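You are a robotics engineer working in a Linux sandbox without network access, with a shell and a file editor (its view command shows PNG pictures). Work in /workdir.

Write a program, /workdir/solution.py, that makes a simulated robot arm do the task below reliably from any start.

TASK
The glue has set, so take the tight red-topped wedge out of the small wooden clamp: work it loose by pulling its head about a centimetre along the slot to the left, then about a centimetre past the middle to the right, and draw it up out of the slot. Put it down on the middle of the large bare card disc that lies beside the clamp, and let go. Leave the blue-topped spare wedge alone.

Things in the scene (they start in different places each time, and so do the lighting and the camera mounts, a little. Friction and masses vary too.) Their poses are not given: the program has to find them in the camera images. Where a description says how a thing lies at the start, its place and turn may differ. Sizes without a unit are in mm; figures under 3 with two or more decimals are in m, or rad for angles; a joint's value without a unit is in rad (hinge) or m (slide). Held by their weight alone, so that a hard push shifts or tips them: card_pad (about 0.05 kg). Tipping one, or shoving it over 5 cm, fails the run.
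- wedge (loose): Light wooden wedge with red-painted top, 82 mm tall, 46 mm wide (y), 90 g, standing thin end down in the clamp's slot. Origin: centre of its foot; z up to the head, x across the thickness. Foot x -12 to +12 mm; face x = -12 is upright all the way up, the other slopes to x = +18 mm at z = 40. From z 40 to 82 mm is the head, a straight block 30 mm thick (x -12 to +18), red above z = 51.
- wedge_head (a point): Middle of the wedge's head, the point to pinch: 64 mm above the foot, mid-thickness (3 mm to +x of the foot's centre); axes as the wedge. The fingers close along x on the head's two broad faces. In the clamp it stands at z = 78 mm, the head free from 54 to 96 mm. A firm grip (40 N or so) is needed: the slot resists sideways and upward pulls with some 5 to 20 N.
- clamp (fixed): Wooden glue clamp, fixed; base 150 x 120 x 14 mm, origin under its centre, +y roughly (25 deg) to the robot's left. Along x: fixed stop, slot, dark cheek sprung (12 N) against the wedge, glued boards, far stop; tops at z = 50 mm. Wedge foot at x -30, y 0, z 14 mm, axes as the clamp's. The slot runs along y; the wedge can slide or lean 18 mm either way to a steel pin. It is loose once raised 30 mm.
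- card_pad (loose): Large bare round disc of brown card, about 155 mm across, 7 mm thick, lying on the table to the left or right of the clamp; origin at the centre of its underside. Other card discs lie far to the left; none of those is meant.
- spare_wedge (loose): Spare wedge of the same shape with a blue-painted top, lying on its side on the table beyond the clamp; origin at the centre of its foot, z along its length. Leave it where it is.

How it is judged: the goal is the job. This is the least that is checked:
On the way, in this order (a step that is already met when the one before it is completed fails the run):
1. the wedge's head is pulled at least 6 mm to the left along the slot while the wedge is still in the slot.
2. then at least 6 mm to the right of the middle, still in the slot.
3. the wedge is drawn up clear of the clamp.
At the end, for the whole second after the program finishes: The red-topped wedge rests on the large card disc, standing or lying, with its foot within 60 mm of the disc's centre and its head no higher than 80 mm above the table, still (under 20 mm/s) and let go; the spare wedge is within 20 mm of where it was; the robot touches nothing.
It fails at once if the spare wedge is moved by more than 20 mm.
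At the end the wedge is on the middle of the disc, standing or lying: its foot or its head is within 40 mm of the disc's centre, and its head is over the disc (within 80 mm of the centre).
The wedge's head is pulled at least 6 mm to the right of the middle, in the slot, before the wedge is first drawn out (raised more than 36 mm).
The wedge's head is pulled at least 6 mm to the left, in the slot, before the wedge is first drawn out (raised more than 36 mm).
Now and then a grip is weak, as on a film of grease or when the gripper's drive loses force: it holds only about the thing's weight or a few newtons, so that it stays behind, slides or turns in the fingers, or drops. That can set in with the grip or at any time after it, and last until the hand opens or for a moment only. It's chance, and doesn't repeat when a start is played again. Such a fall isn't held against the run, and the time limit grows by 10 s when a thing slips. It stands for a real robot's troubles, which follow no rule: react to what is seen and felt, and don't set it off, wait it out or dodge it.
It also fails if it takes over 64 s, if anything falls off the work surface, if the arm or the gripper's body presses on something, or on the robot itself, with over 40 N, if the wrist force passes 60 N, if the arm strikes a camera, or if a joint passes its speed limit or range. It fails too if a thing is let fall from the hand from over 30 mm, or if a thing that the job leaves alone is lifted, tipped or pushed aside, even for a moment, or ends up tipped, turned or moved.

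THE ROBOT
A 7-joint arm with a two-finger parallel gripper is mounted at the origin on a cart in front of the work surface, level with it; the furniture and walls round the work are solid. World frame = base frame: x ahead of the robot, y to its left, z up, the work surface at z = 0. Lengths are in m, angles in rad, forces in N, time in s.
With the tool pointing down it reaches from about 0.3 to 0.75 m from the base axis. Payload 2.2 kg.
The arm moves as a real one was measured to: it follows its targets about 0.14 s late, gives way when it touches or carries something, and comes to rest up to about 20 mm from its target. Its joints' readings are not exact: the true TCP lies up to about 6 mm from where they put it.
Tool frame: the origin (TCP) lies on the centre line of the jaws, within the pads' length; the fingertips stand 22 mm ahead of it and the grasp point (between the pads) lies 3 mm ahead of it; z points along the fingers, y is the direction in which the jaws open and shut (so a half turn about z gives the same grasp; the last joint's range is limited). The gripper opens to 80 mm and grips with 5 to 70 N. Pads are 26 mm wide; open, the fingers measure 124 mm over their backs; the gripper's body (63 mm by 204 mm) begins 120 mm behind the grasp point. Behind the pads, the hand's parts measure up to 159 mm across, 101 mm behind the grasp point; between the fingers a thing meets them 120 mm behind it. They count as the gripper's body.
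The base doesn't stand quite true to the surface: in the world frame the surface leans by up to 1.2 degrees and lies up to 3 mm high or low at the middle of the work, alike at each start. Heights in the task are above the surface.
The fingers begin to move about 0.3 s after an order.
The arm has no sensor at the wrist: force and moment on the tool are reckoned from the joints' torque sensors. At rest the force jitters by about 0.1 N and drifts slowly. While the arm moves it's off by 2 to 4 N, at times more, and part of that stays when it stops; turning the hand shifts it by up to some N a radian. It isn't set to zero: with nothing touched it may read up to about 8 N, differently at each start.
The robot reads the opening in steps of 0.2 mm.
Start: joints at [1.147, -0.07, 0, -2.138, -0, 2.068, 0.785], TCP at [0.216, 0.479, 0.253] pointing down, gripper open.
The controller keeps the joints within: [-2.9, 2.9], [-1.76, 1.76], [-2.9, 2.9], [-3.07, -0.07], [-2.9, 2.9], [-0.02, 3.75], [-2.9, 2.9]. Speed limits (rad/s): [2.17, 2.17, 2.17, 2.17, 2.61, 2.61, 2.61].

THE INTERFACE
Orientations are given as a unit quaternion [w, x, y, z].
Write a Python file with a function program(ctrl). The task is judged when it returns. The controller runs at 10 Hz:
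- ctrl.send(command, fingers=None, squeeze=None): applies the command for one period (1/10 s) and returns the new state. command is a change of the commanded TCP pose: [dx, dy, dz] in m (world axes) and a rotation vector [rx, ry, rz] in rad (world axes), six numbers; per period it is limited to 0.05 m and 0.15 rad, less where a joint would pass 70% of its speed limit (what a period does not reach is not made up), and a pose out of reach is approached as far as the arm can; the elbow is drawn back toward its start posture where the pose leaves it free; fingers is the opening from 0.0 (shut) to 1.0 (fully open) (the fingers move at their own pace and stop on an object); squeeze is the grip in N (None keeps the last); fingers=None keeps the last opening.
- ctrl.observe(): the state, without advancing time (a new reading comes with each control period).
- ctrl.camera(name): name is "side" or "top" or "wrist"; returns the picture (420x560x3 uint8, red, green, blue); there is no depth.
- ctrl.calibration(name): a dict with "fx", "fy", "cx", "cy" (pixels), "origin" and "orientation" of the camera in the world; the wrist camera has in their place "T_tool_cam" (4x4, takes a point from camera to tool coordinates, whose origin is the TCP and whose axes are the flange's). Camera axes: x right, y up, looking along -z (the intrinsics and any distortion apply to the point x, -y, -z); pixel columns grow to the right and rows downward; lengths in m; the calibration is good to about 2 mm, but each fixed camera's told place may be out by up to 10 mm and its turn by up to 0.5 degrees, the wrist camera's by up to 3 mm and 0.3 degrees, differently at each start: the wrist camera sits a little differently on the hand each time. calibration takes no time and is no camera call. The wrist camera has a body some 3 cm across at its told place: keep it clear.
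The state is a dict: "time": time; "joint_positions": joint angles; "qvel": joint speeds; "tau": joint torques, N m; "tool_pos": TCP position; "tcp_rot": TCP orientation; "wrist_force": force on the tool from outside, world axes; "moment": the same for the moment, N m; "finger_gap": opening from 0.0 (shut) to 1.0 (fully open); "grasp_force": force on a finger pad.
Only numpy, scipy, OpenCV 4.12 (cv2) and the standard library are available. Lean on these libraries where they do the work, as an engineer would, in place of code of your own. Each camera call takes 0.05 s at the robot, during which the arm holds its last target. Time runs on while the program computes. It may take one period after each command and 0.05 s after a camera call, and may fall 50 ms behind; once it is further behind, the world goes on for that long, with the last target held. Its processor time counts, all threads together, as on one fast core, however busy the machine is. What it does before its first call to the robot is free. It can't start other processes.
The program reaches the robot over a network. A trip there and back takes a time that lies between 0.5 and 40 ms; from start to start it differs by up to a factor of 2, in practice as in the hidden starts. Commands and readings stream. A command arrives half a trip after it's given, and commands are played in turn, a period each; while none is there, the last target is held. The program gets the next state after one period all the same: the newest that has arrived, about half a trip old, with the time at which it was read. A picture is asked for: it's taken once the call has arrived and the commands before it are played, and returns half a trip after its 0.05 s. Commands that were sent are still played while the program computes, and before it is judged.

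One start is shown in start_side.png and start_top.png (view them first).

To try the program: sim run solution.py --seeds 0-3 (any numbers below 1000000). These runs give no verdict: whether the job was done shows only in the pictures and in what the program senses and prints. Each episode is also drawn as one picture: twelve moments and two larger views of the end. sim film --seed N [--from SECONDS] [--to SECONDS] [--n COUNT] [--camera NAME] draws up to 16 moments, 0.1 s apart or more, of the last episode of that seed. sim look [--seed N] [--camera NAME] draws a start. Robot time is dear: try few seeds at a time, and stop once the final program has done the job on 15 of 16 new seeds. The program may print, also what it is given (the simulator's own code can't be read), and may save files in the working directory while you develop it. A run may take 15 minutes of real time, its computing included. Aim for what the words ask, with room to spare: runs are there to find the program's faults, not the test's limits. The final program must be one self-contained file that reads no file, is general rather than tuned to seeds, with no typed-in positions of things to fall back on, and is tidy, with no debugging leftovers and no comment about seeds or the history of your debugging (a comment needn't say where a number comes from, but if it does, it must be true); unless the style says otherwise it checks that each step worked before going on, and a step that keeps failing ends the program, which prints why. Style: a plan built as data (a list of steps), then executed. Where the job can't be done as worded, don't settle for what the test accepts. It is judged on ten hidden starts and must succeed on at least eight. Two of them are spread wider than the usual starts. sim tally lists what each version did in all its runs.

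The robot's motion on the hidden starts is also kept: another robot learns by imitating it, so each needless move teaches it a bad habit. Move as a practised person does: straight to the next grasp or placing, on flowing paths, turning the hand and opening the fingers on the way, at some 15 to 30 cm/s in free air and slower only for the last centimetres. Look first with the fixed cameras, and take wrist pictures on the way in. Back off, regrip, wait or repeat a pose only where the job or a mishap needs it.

View /workdir/start_side.png

View /workdir/start_top.png

```bash
cd /workdir; ls -la; sim --help; sim run --help; sim look --help; sim film --help; nproc; python3 -c "import cv2,scipy,numpy;print(cv2.__version__,scipy.__version__,numpy.__version__)"
```

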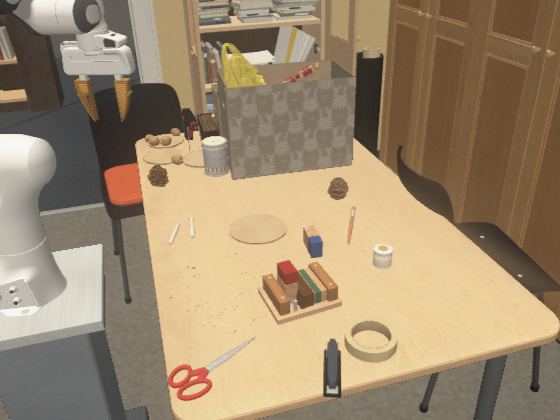

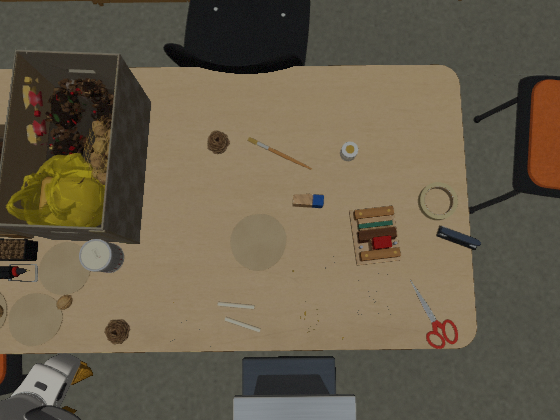

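```text
total 644
drwxr-xr-x  3 agent agent   4096 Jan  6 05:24 .
drwxr-xr-x 23 root  root    4096 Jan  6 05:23 ..
drwxr-xr-x  2 agent agent   4096 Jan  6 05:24 pics
-rw-r--r--  1 agent agent 333120 Jan  1  1970 start_side.png
-rw-r--r--  1 agent agent 311107 Jan  1  1970 start_top.png
usage: sim [-h] {run,look,film,tally} ...

positional arguments:
  {run,look,film,tally}

options:
  -h, --help            show this help message and exit
usage: sim run [-h] [--seeds SEEDS] [--film] program

positional arguments:
  program

options:
  -h, --help     show this help message and exit
  --seeds SEEDS
  --film
usage: sim look [-h] [--seed SEED] [--camera CAMERA]

options:
  -h, --help       show this help message and exit
  --seed SEED
  --camera CAMERA
usage: sim film [-h] [--seed SEED] [--from START] [--to STOP] [--n N]
                [--camera CAMERA]

options:
  -h, --help       show this help message and exit
  --seed SEED
  --from START
  --to STOP
  --n N
  --camera CAMERA
4
4.12.0 1.16.1 2.3.5
```

```bash
cd /workdir; ls pics; for s in 0 1 2; do sim look --seed $s; done; ls -la pics .
```

```bash
cd /workdir; mkdir -p dev data; cat > dev/snap.py <<'E'
import numpy as np, cv2, pickle, time, os
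def program(ctrl):
    d={}
    d['s']=ctrl.observe()
    for n in ('side','top','wrist'):
        d[n]=ctrl.camera(n); d[n+'_cal']=ctrl.calibration(n)
    print(d['s']); 
    for n in ('side','top','wrist'): print(n,d[n+'_cal'])
    k=len(os.listdir('/workdir/data'))
    pickle.dump(d,open('/workdir/data/snap_%d.pkl'%time.time_ns(),'wb'))
E
time sim run dev/snap.py --seeds 0; ls data pics; sim tally
```

```text
picture: /workdir/pics/look_1.png
picture: /workdir/pics/look_2.png
picture: /workdir/pics/look_3.png
.:
total 644
drwxr-xr-x  3 agent agent   4096 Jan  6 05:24 .
drwxr-xr-x 23 root  root    4096 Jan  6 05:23 ..
drwxr-xr-x  2 agent agent   4096 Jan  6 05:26 pics
-rw-r--r--  1 agent agent 333120 Jan  1  1970 start_side.png
-rw-r--r--  1 agent agent 311107 Jan  1  1970 start_top.png

pics:
total 1008
drwxr-xr-x 2 agent agent   4096 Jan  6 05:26 .
drwxr-xr-x 3 agent agent   4096 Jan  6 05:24 ..
-rw-r--r-- 1 agent agent 336936 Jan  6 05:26 look_1.png
-rw-r--r-- 1 agent agent 341331 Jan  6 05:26 look_2.png
-rw-r--r-- 1 agent agent 338530 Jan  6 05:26 look_3.png
```

```text
seed 0: ran (1.5 s)
  peaks (forces smoothed over 0.04 s; joint_speed as a share of its limit): {'wrist_N': 0.02, 'joint_speed': 0.0}
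  printed:
    {'time': 0.0, 'joint_positions': array([ 1.14699631e+00, -7.01983780e-02, -2.48221022e-05, -2.13908472e+00,
           -1.82156327e-07,  2.06778859e+00,  7.85005193e-01]), 'qvel': array([-0.00350055, -0.00150134, -0.00265634,  0.00019419,  0.00202094,
            0.00547612,  0.00043126]), 'tau': array([  0.78172196, -29.39727076,   0.78804431,  23.41735142,
             0.81078914,   2.06322802,  -0.1627396 ]), 'tool_pos': array([0.21572947, 0.47815801, 0.25263246]), 'tcp_rot': array([ 2.97136095e-04,  8.40016087e-01,  5.42561215e-01, -4.61490337e-04]), 'wrist_force': array([ 1.89313857,  2.0644701 , -3.35757155]), 'moment': array([ 0.24927975, -0.45149212, -0.13815188]), 'grasp_force': 0.0, 'finger_gap': 0.9994534161490682}
    side {'fx': 530.8056089656016, 'fy': 530.8056089656016, 'cx': 282.7547950669407, 'cy': 209.61005361639172, 'origin': array([ 0.28972562, -1.09720038,  0.73877438]), 'orientation': array([ 0.85223405,  0.50340168, -0.065057  , -0.12669434])}
    top {'fx': 515.7250769005847, 'fy': 515.7250769005847, 'cx': 276.63544351453874, 'cy': 209.55658254388953, 'origin': array([0.42271397, 0.09277653, 1.37574825]), 'orientation': array([ 0.70502525,  0.05300364, -0.06239953, -0.70444042])}
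    wrist {'fx': 420.88750390102507, 'fy': 420.88750390102507, 'cx': 280.5928816773564, 'cy': 200.7308794202189, 'T_tool_cam': array([[ 3.85664810e-05,  9.73371243e-01,  2.29234424e-01,
             6.77895213e-02],
           [ 9.99999836e-01, -1.68379965e-04,  5.46731763e-04,
             9.35267357e-03],
           [ 5.70771460e-04,  2.29234366e-01, -9.73371091e-01,
            -1.63814763e-01],
           [ 0.00000000e+00,  0.00000000e+00,  0.00000000e+00,
             1.00000000e+00]])}
1 run
data:
snap_1799213198439992429.pkl

pics:
look_1.png
look_2.png
look_3.png
version 1, dev/snap.py: 1 runs, on seeds 0; peak wrist force 0 N, highest fall 0 mm, largest shift of a thing to be left alone 0 mm
The program as it stands hasn't run.

real	0m1.681s
user	0m0.021s
sys	0m0.004s
```

```bash
cd /workdir; sim run dev/snap.py --seeds 1-11 | grep -v "^ *[0-9\[-]" | cut -c1-300 | grep -E "seed|side|top"; ls data; cat > dev/mont.py <<'E'
import pickle,glob,cv2,numpy as np
fs=sorted(glob.glob('data/snap*'))
D=[pickle.load(open(f,'rb')) for f in fs]
for n in('top','side'):
    ims=[d[n][:,:,::-1] for d in D]
    cv2.imwrite('pics/m_%s.png'%n,np.vstack([np.hstack(ims[i:i+3]) for i in range(0,12,3)]))
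cv2.imwrite('pics/m_w.png',D[0]['wrist'][:,:,::-1])
E
python3 dev/mont.py
```

View /workdir/pics/m_top.png

View /workdir/pics/m_side.png

View /workdir/pics/m_w.png

```text
seed 1: ran (1.51 s)
    side {'fx': 530.8056089656016, 'fy': 530.8056089656016, 'cx': 282.7547950669407, 'cy': 209.61005361639172, 'origin': array([ 0.30732065, -1.09235302,  0.76247728]), 'orientation': array([ 0.86203497,  0.48847502, -0.06504286, -0.11856346])}
    top {'fx': 515.7250769005847, 'fy': 515.7250769005847, 'cx': 276.63544351453874, 'cy': 209.55658254388953, 'origin': array([0.41757488, 0.08350856, 1.36817273]), 'orientation': array([-0.69894812, -0.0442225 ,  0.05420387,  0.71174282])}
seed 2: ran (1.52 s)
    side {'fx': 530.8056089656016, 'fy': 530.8056089656016, 'cx': 282.7547950669407, 'cy': 209.61005361639172, 'origin': array([ 0.31352375, -1.09498936,  0.75832762]), 'orientation': array([ 0.85163787,  0.50614906, -0.06661888, -0.11869281])}
    top {'fx': 515.7250769005847, 'fy': 515.7250769005847, 'cx': 276.63544351453874, 'cy': 209.55658254388953, 'origin': array([0.40721412, 0.07445354, 1.40157373]), 'orientation': array([-0.69433198, -0.05508538,  0.05880979,  0.71512944])}
seed 3: ran (1.52 s)
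    side {'fx': 530.8056089656016, 'fy': 530.8056089656016, 'cx': 282.7547950669407, 'cy': 209.61005361639172, 'origin': array([ 0.28917993, -1.0956904 ,  0.75562895]), 'orientation': array([ 0.85877075,  0.49437644, -0.0818886 , -0.10676607])}
    top {'fx': 515.7250769005847, 'fy': 515.7250769005847, 'cx': 276.63544351453874, 'cy': 209.55658254388953, 'origin': array([0.42202359, 0.07420887, 1.39571097]), 'orientation': array([-0.70110931, -0.04817068,  0.05526521,  0.70927504])}
seed 4: ran (1.5 s)
    side {'fx': 530.8056089656016, 'fy': 530.8056089656016, 'cx': 282.7547950669407, 'cy': 209.61005361639172, 'origin': array([ 0.29709606, -1.09243495,  0.76366891]), 'orientation': array([ 0.85753916,  0.49608985, -0.07841601, -0.11123125])}
    top {'fx': 515.7250769005847, 'fy': 515.7250769005847, 'cx': 276.63544351453874, 'cy': 209.55658254388953, 'origin': array([0.42030124, 0.08206601, 1.36297851]), 'orientation': array([-0.69267356, -0.05314575,  0.06466016,  0.71637834])}
seed 5: ran (1.5 s)
    side {'fx': 530.8056089656016, 'fy': 530.8056089656016, 'cx': 282.7547950669407, 'cy': 209.61005361639172, 'origin': array([ 0.31713426, -1.10225857,  0.74972555]), 'orientation': array([ 0.85393544,  0.50491799, -0.05893403, -0.11126041])}
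    top {'fx': 515.7250769005847, 'fy': 515.7250769005847, 'cx': 276.63544351453874, 'cy': 209.55658254388953, 'origin': array([0.39481037, 0.08127972, 1.39545814]), 'orientation': array([-0.69672308, -0.05624373,  0.06627437,  0.71205428])}
seed 6: ran (1.5 s)
    side {'fx': 530.8056089656016, 'fy': 530.8056089656016, 'cx': 282.7547950669407, 'cy': 209.61005361639172, 'origin': array([ 0.2905998 , -1.09894725,  0.76734847]), 'orientation': array([ 0.85618713,  0.49875902, -0.07448587, -0.11240504])}
    top {'fx': 515.7250769005847, 'fy': 515.7250769005847, 'cx': 276.63544351453874, 'cy': 209.55658254388953, 'origin': array([0.40093014, 0.06435225, 1.3957536 ]), 'orientation': array([ 0.71441382,  0.051835  , -0.05920935, -0.69528431])}
seed 7: ran (1.51 s)
    side {'fx': 530.8056089656016, 'fy': 530.8056089656016, 'cx': 282.7547950669407, 'cy': 209.61005361639172, 'origin': array([ 0.29014942, -1.11430198,  0.73496336]), 'orientation': array([ 0.85167085,  0.50822149, -0.07612363, -0.10282449])}
    top {'fx': 515.7250769005847, 'fy': 515.7250769005847, 'cx': 276.63544351453874, 'cy': 209.55658254388953, 'origin': array([0.41730625, 0.09158351, 1.36471244]), 'orientation': array([-0.70149205, -0.03859425,  0.06643637,  0.70852353])}
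seed 8: ran (1.5 s)
    side {'fx': 530.8056089656016, 'fy': 530.8056089656016, 'cx': 282.7547950669407, 'cy': 209.61005361639172, 'origin': array([ 0.31620849, -1.09015966,  0.75779155]), 'orientation': array([ 0.85863201,  0.49257924, -0.06654598, -0.12525335])}
    top {'fx': 515.7250769005847, 'fy': 515.7250769005847, 'cx': 276.63544351453874, 'cy': 209.55658254388953, 'origin': array([0.3949873 , 0.08604039, 1.3904475 ]), 'orientation': array([-0.69478155, -0.05312091,  0.07144607,  0.71368916])}
seed 9: ran (1.51 s)
    side {'fx': 530.8056089656016, 'fy': 530.8056089656016, 'cx': 282.7547950669407, 'cy': 209.61005361639172, 'origin': array([ 0.30668643, -1.11512188,  0.74560591]), 'orientation': array([ 0.85412243,  0.50444307, -0.07279847, -0.10350093])}
    top {'fx': 515.7250769005847, 'fy': 515.7250769005847, 'cx': 276.63544351453874, 'cy': 209.55658254388953, 'origin': array([0.3941673 , 0.07859674, 1.39626282]), 'orientation': array([ 0.70758823,  0.06226565, -0.06225261, -0.70111804])}
seed 10: ran (1.5 s)
    side {'fx': 530.8056089656016, 'fy': 530.8056089656016, 'cx': 282.7547950669407, 'cy': 209.61005361639172, 'origin': array([ 0.3039979 , -1.07347886,  0.74106162]), 'orientation': array([ 0.85488323,  0.50391063, -0.07453433, -0.09845495])}
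    top {'fx': 515.7250769005847, 'fy': 515.7250769005847, 'cx': 276.63544351453874, 'cy': 209.55658254388953, 'origin': array([0.4090458 , 0.07484308, 1.39941925]), 'orientation': array([-0.6946817 , -0.04809645,  0.06278525,  0.714956  ])}
seed 11: ran (1.5 s)
    side {'fx': 530.8056089656016, 'fy': 530.8056089656016, 'cx': 282.7547950669407, 'cy': 209.61005361639172, 'origin': array([ 0.29637054, -1.10016391,  0.74824118]), 'orientation': array([ 0.85119189,  0.50912234, -0.07508997, -0.10309371])}
    top {'fx': 515.7250769005847, 'fy': 515.7250769005847, 'cx': 276.63544351453874, 'cy': 209.55658254388953, 'origin': array([0.39499954, 0.07903022, 1.36769848]), 'orientation': array([ 0.70841361,  0.05950542, -0.06758396, -0.70002976])}
snap_1799213198439992429.pkl
snap_1799213212171321771.pkl
snap_1799213212172371411.pkl
snap_1799213213009160790.pkl
snap_1799213213122925551.pkl
snap_1799213214861930185.pkl
snap_1799213215003626517.pkl
snap_1799213216061765973.pkl
snap_1799213216302698396.pkl
snap_1799213217604796337.pkl
snap_1799213217615295985.pkl
snap_1799213218603934682.pkl
```

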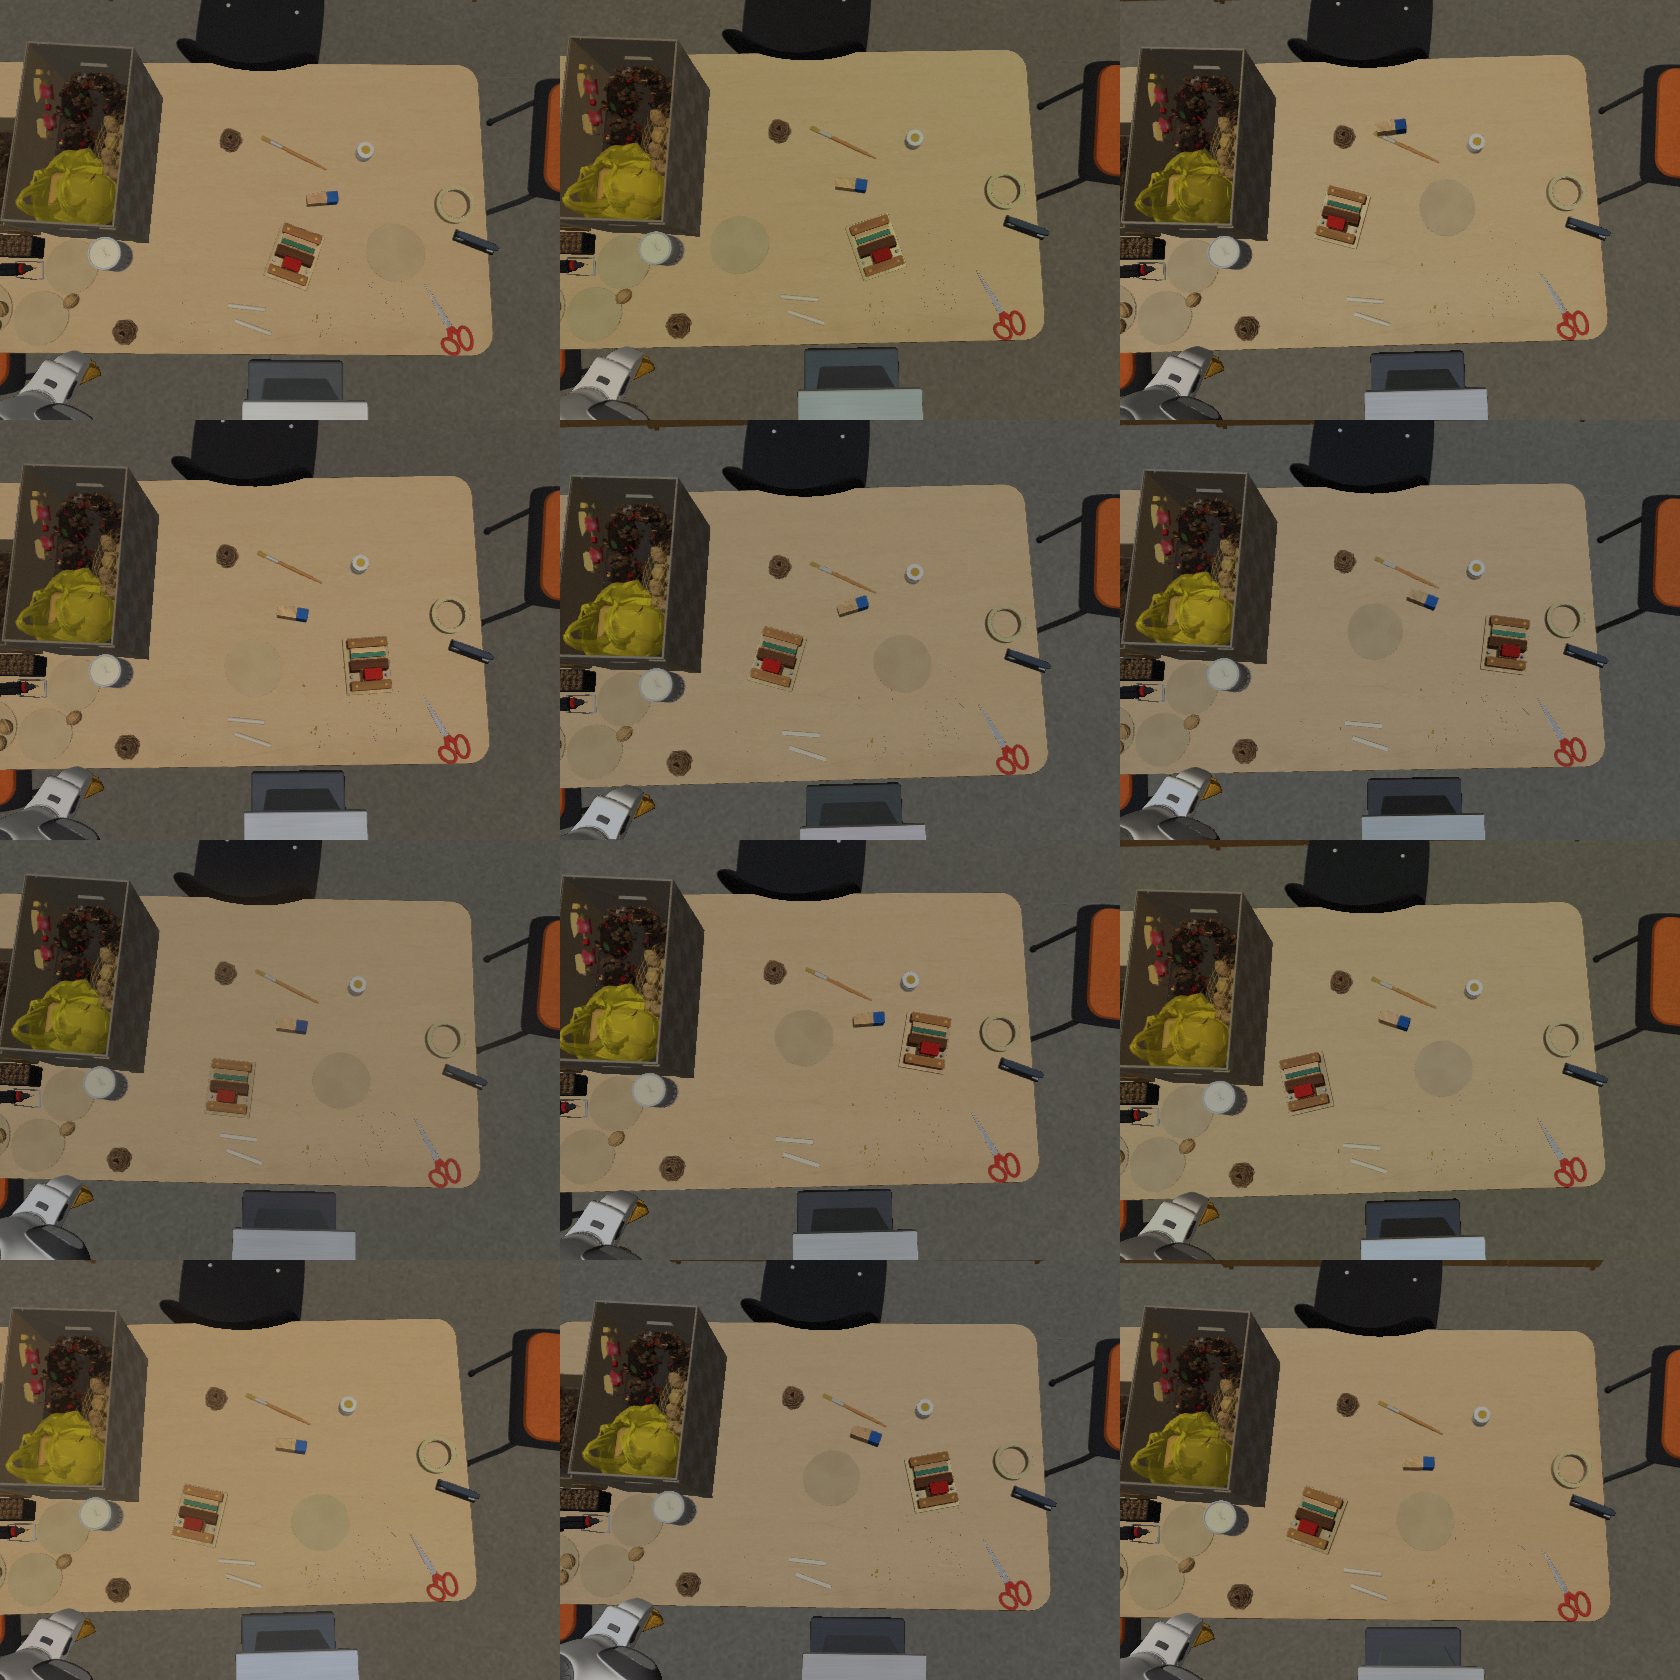

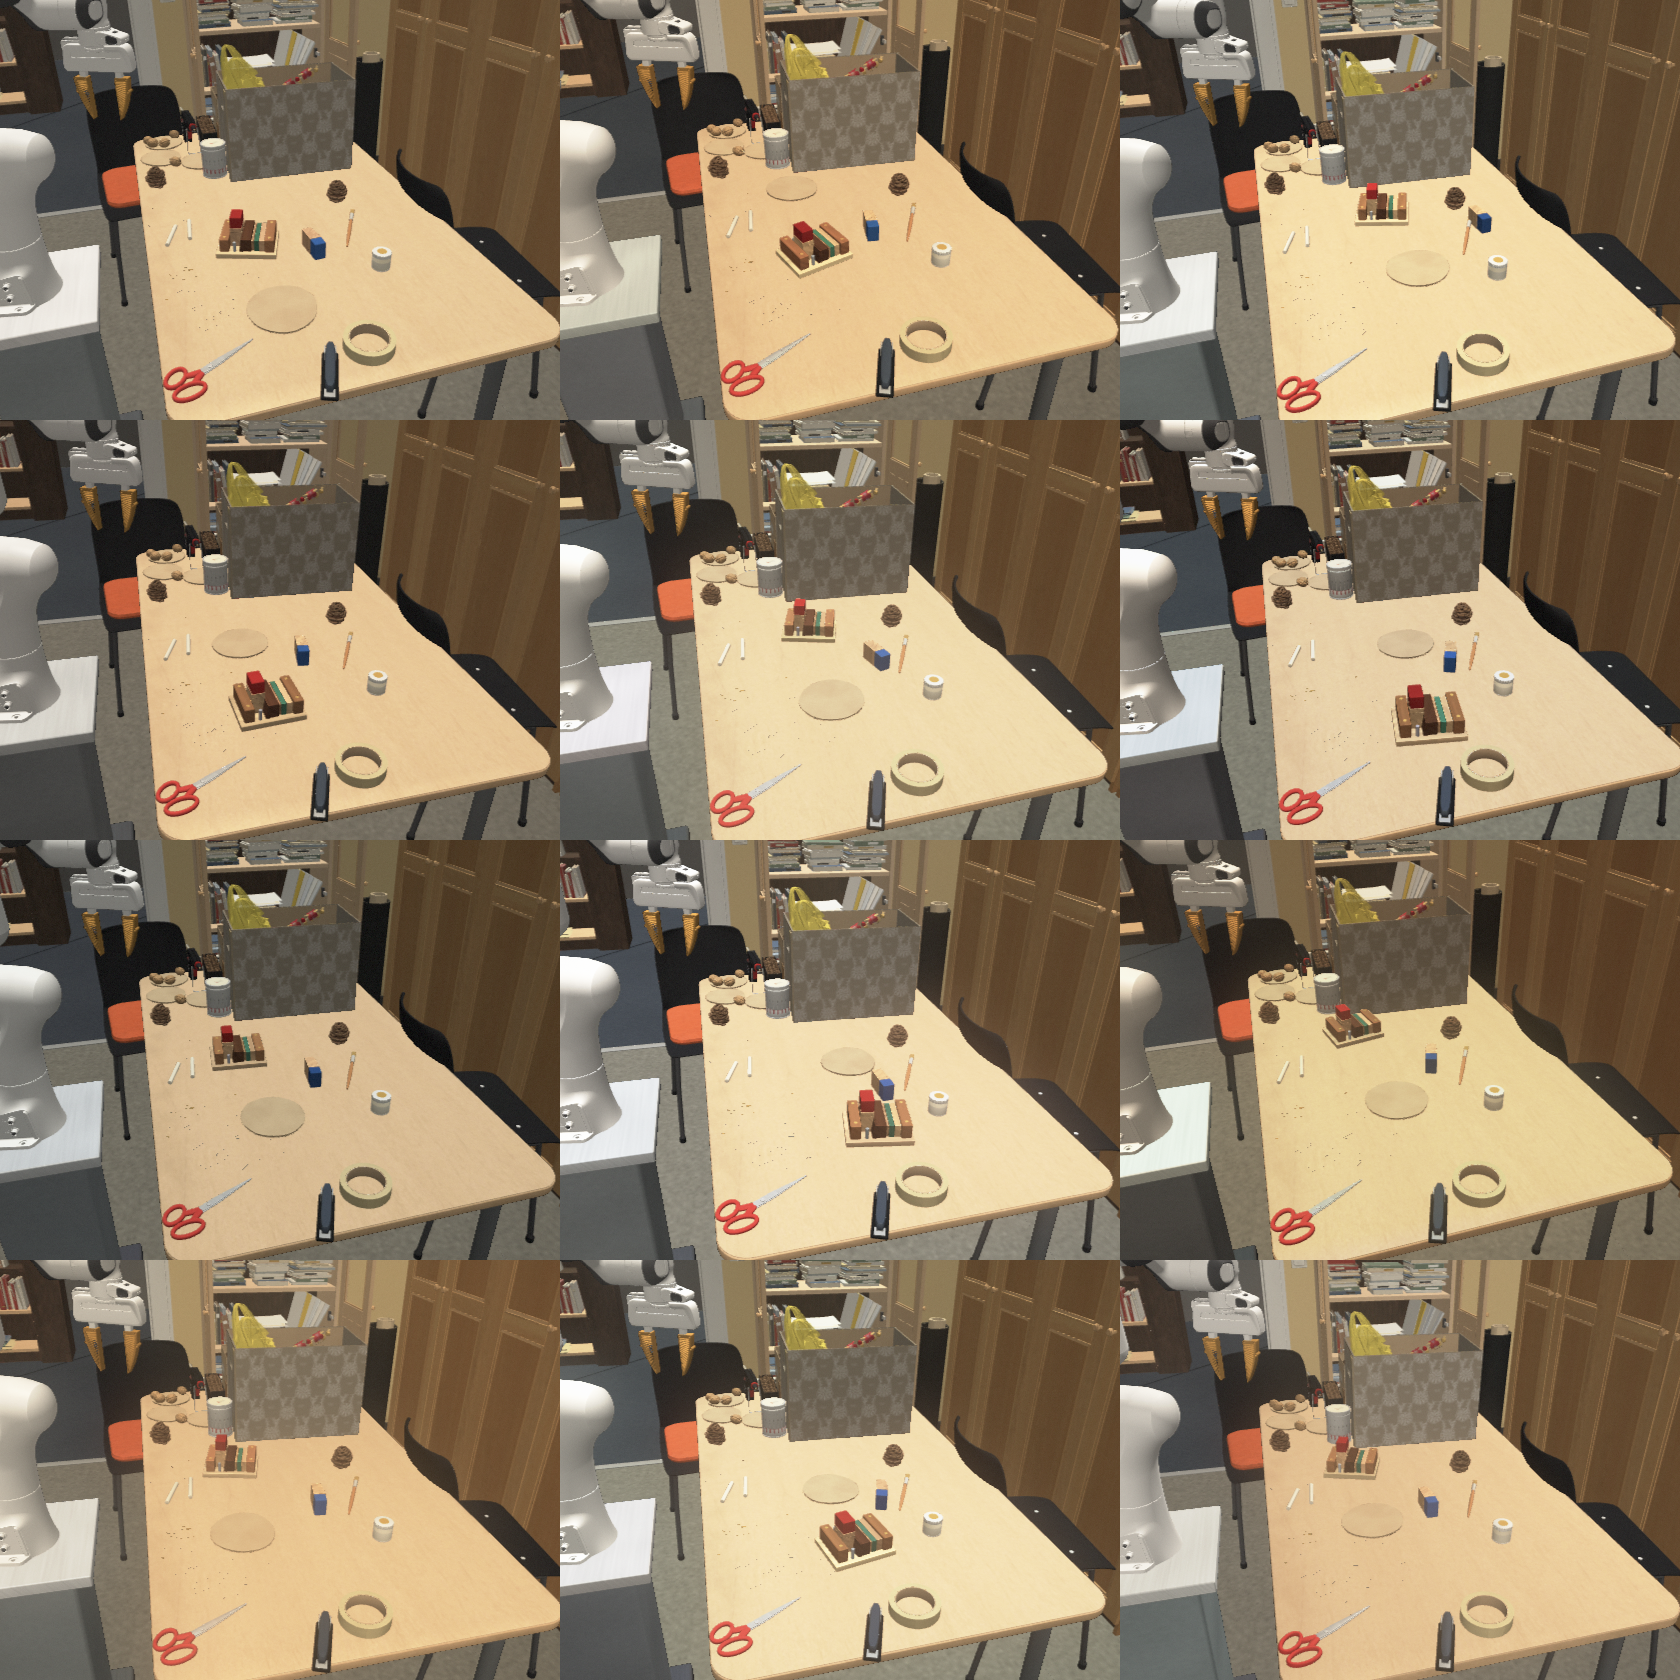

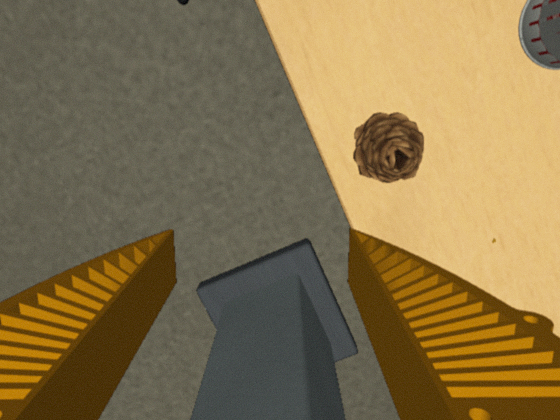

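```bash
cd /workdir; cat > dev/rect.py <<'E'
import pickle,glob,cv2,numpy as np
from scipy.spatial.transform import Rotation as R
fs=sorted(glob.glob('data/snap*'))
D=[pickle.load(open(f,'rb')) for f in fs]
def proj(c,P):
    q=c['orientation'];Rm=R.from_quat([*q[1:],q[0]]).as_matrix()
    p=(P-c['origin'])@Rm
    return np.stack([c['cx']+c['fx']*p[...,0]/-p[...,2],c['cy']+c['fy']*p[...,1]/p[...,2]],-1)
def rect(d,n,z=0,res=0.0015):
    xs=np.arange(0.9,0.2,-res);ys=np.arange(0.7,-0.5,-res)
    X,Y=np.meshgrid(xs,ys,indexing='ij');uv=proj(d[n+'_cal'],np.stack([X,Y,X*0+z],-1)).astype('f4')
    im=cv2.remap(d[n][:,:,::-1],uv[...,0],uv[...,1],cv2.INTER_CUBIC)
    for x in np.arange(.3,.9,.1):
        for y in np.arange(-.4,.7,.1):
            cv2.circle(im,(int((.7-y)/res),int((.9-x)/res)),1,(255,0,0) if abs(y)>.01 else (0,0,255),-1)
    return im
if __name__=='__main__':
    cv2.imwrite('pics/r.png',np.vstack([np.hstack([rect(D[i],'top'),rect(D[i],'side')]) for i in (3,8,7)]))
    a=cv2.resize(D[0]['top'][210:300,250:340,::-1],None,fx=8,fy=8,interpolation=cv2.INTER_CUBIC)
    b=cv2.resize(D[0]['side'][190:280,200:290,::-1],None,fx=8,fy=8,interpolation=cv2.INTER_CUBIC)
    cv2.imwrite('pics/z.png',np.hstack([a,b]))
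E
python3 dev/rect.py
```

View /workdir/pics/r.png

View /workdir/pics/z.png

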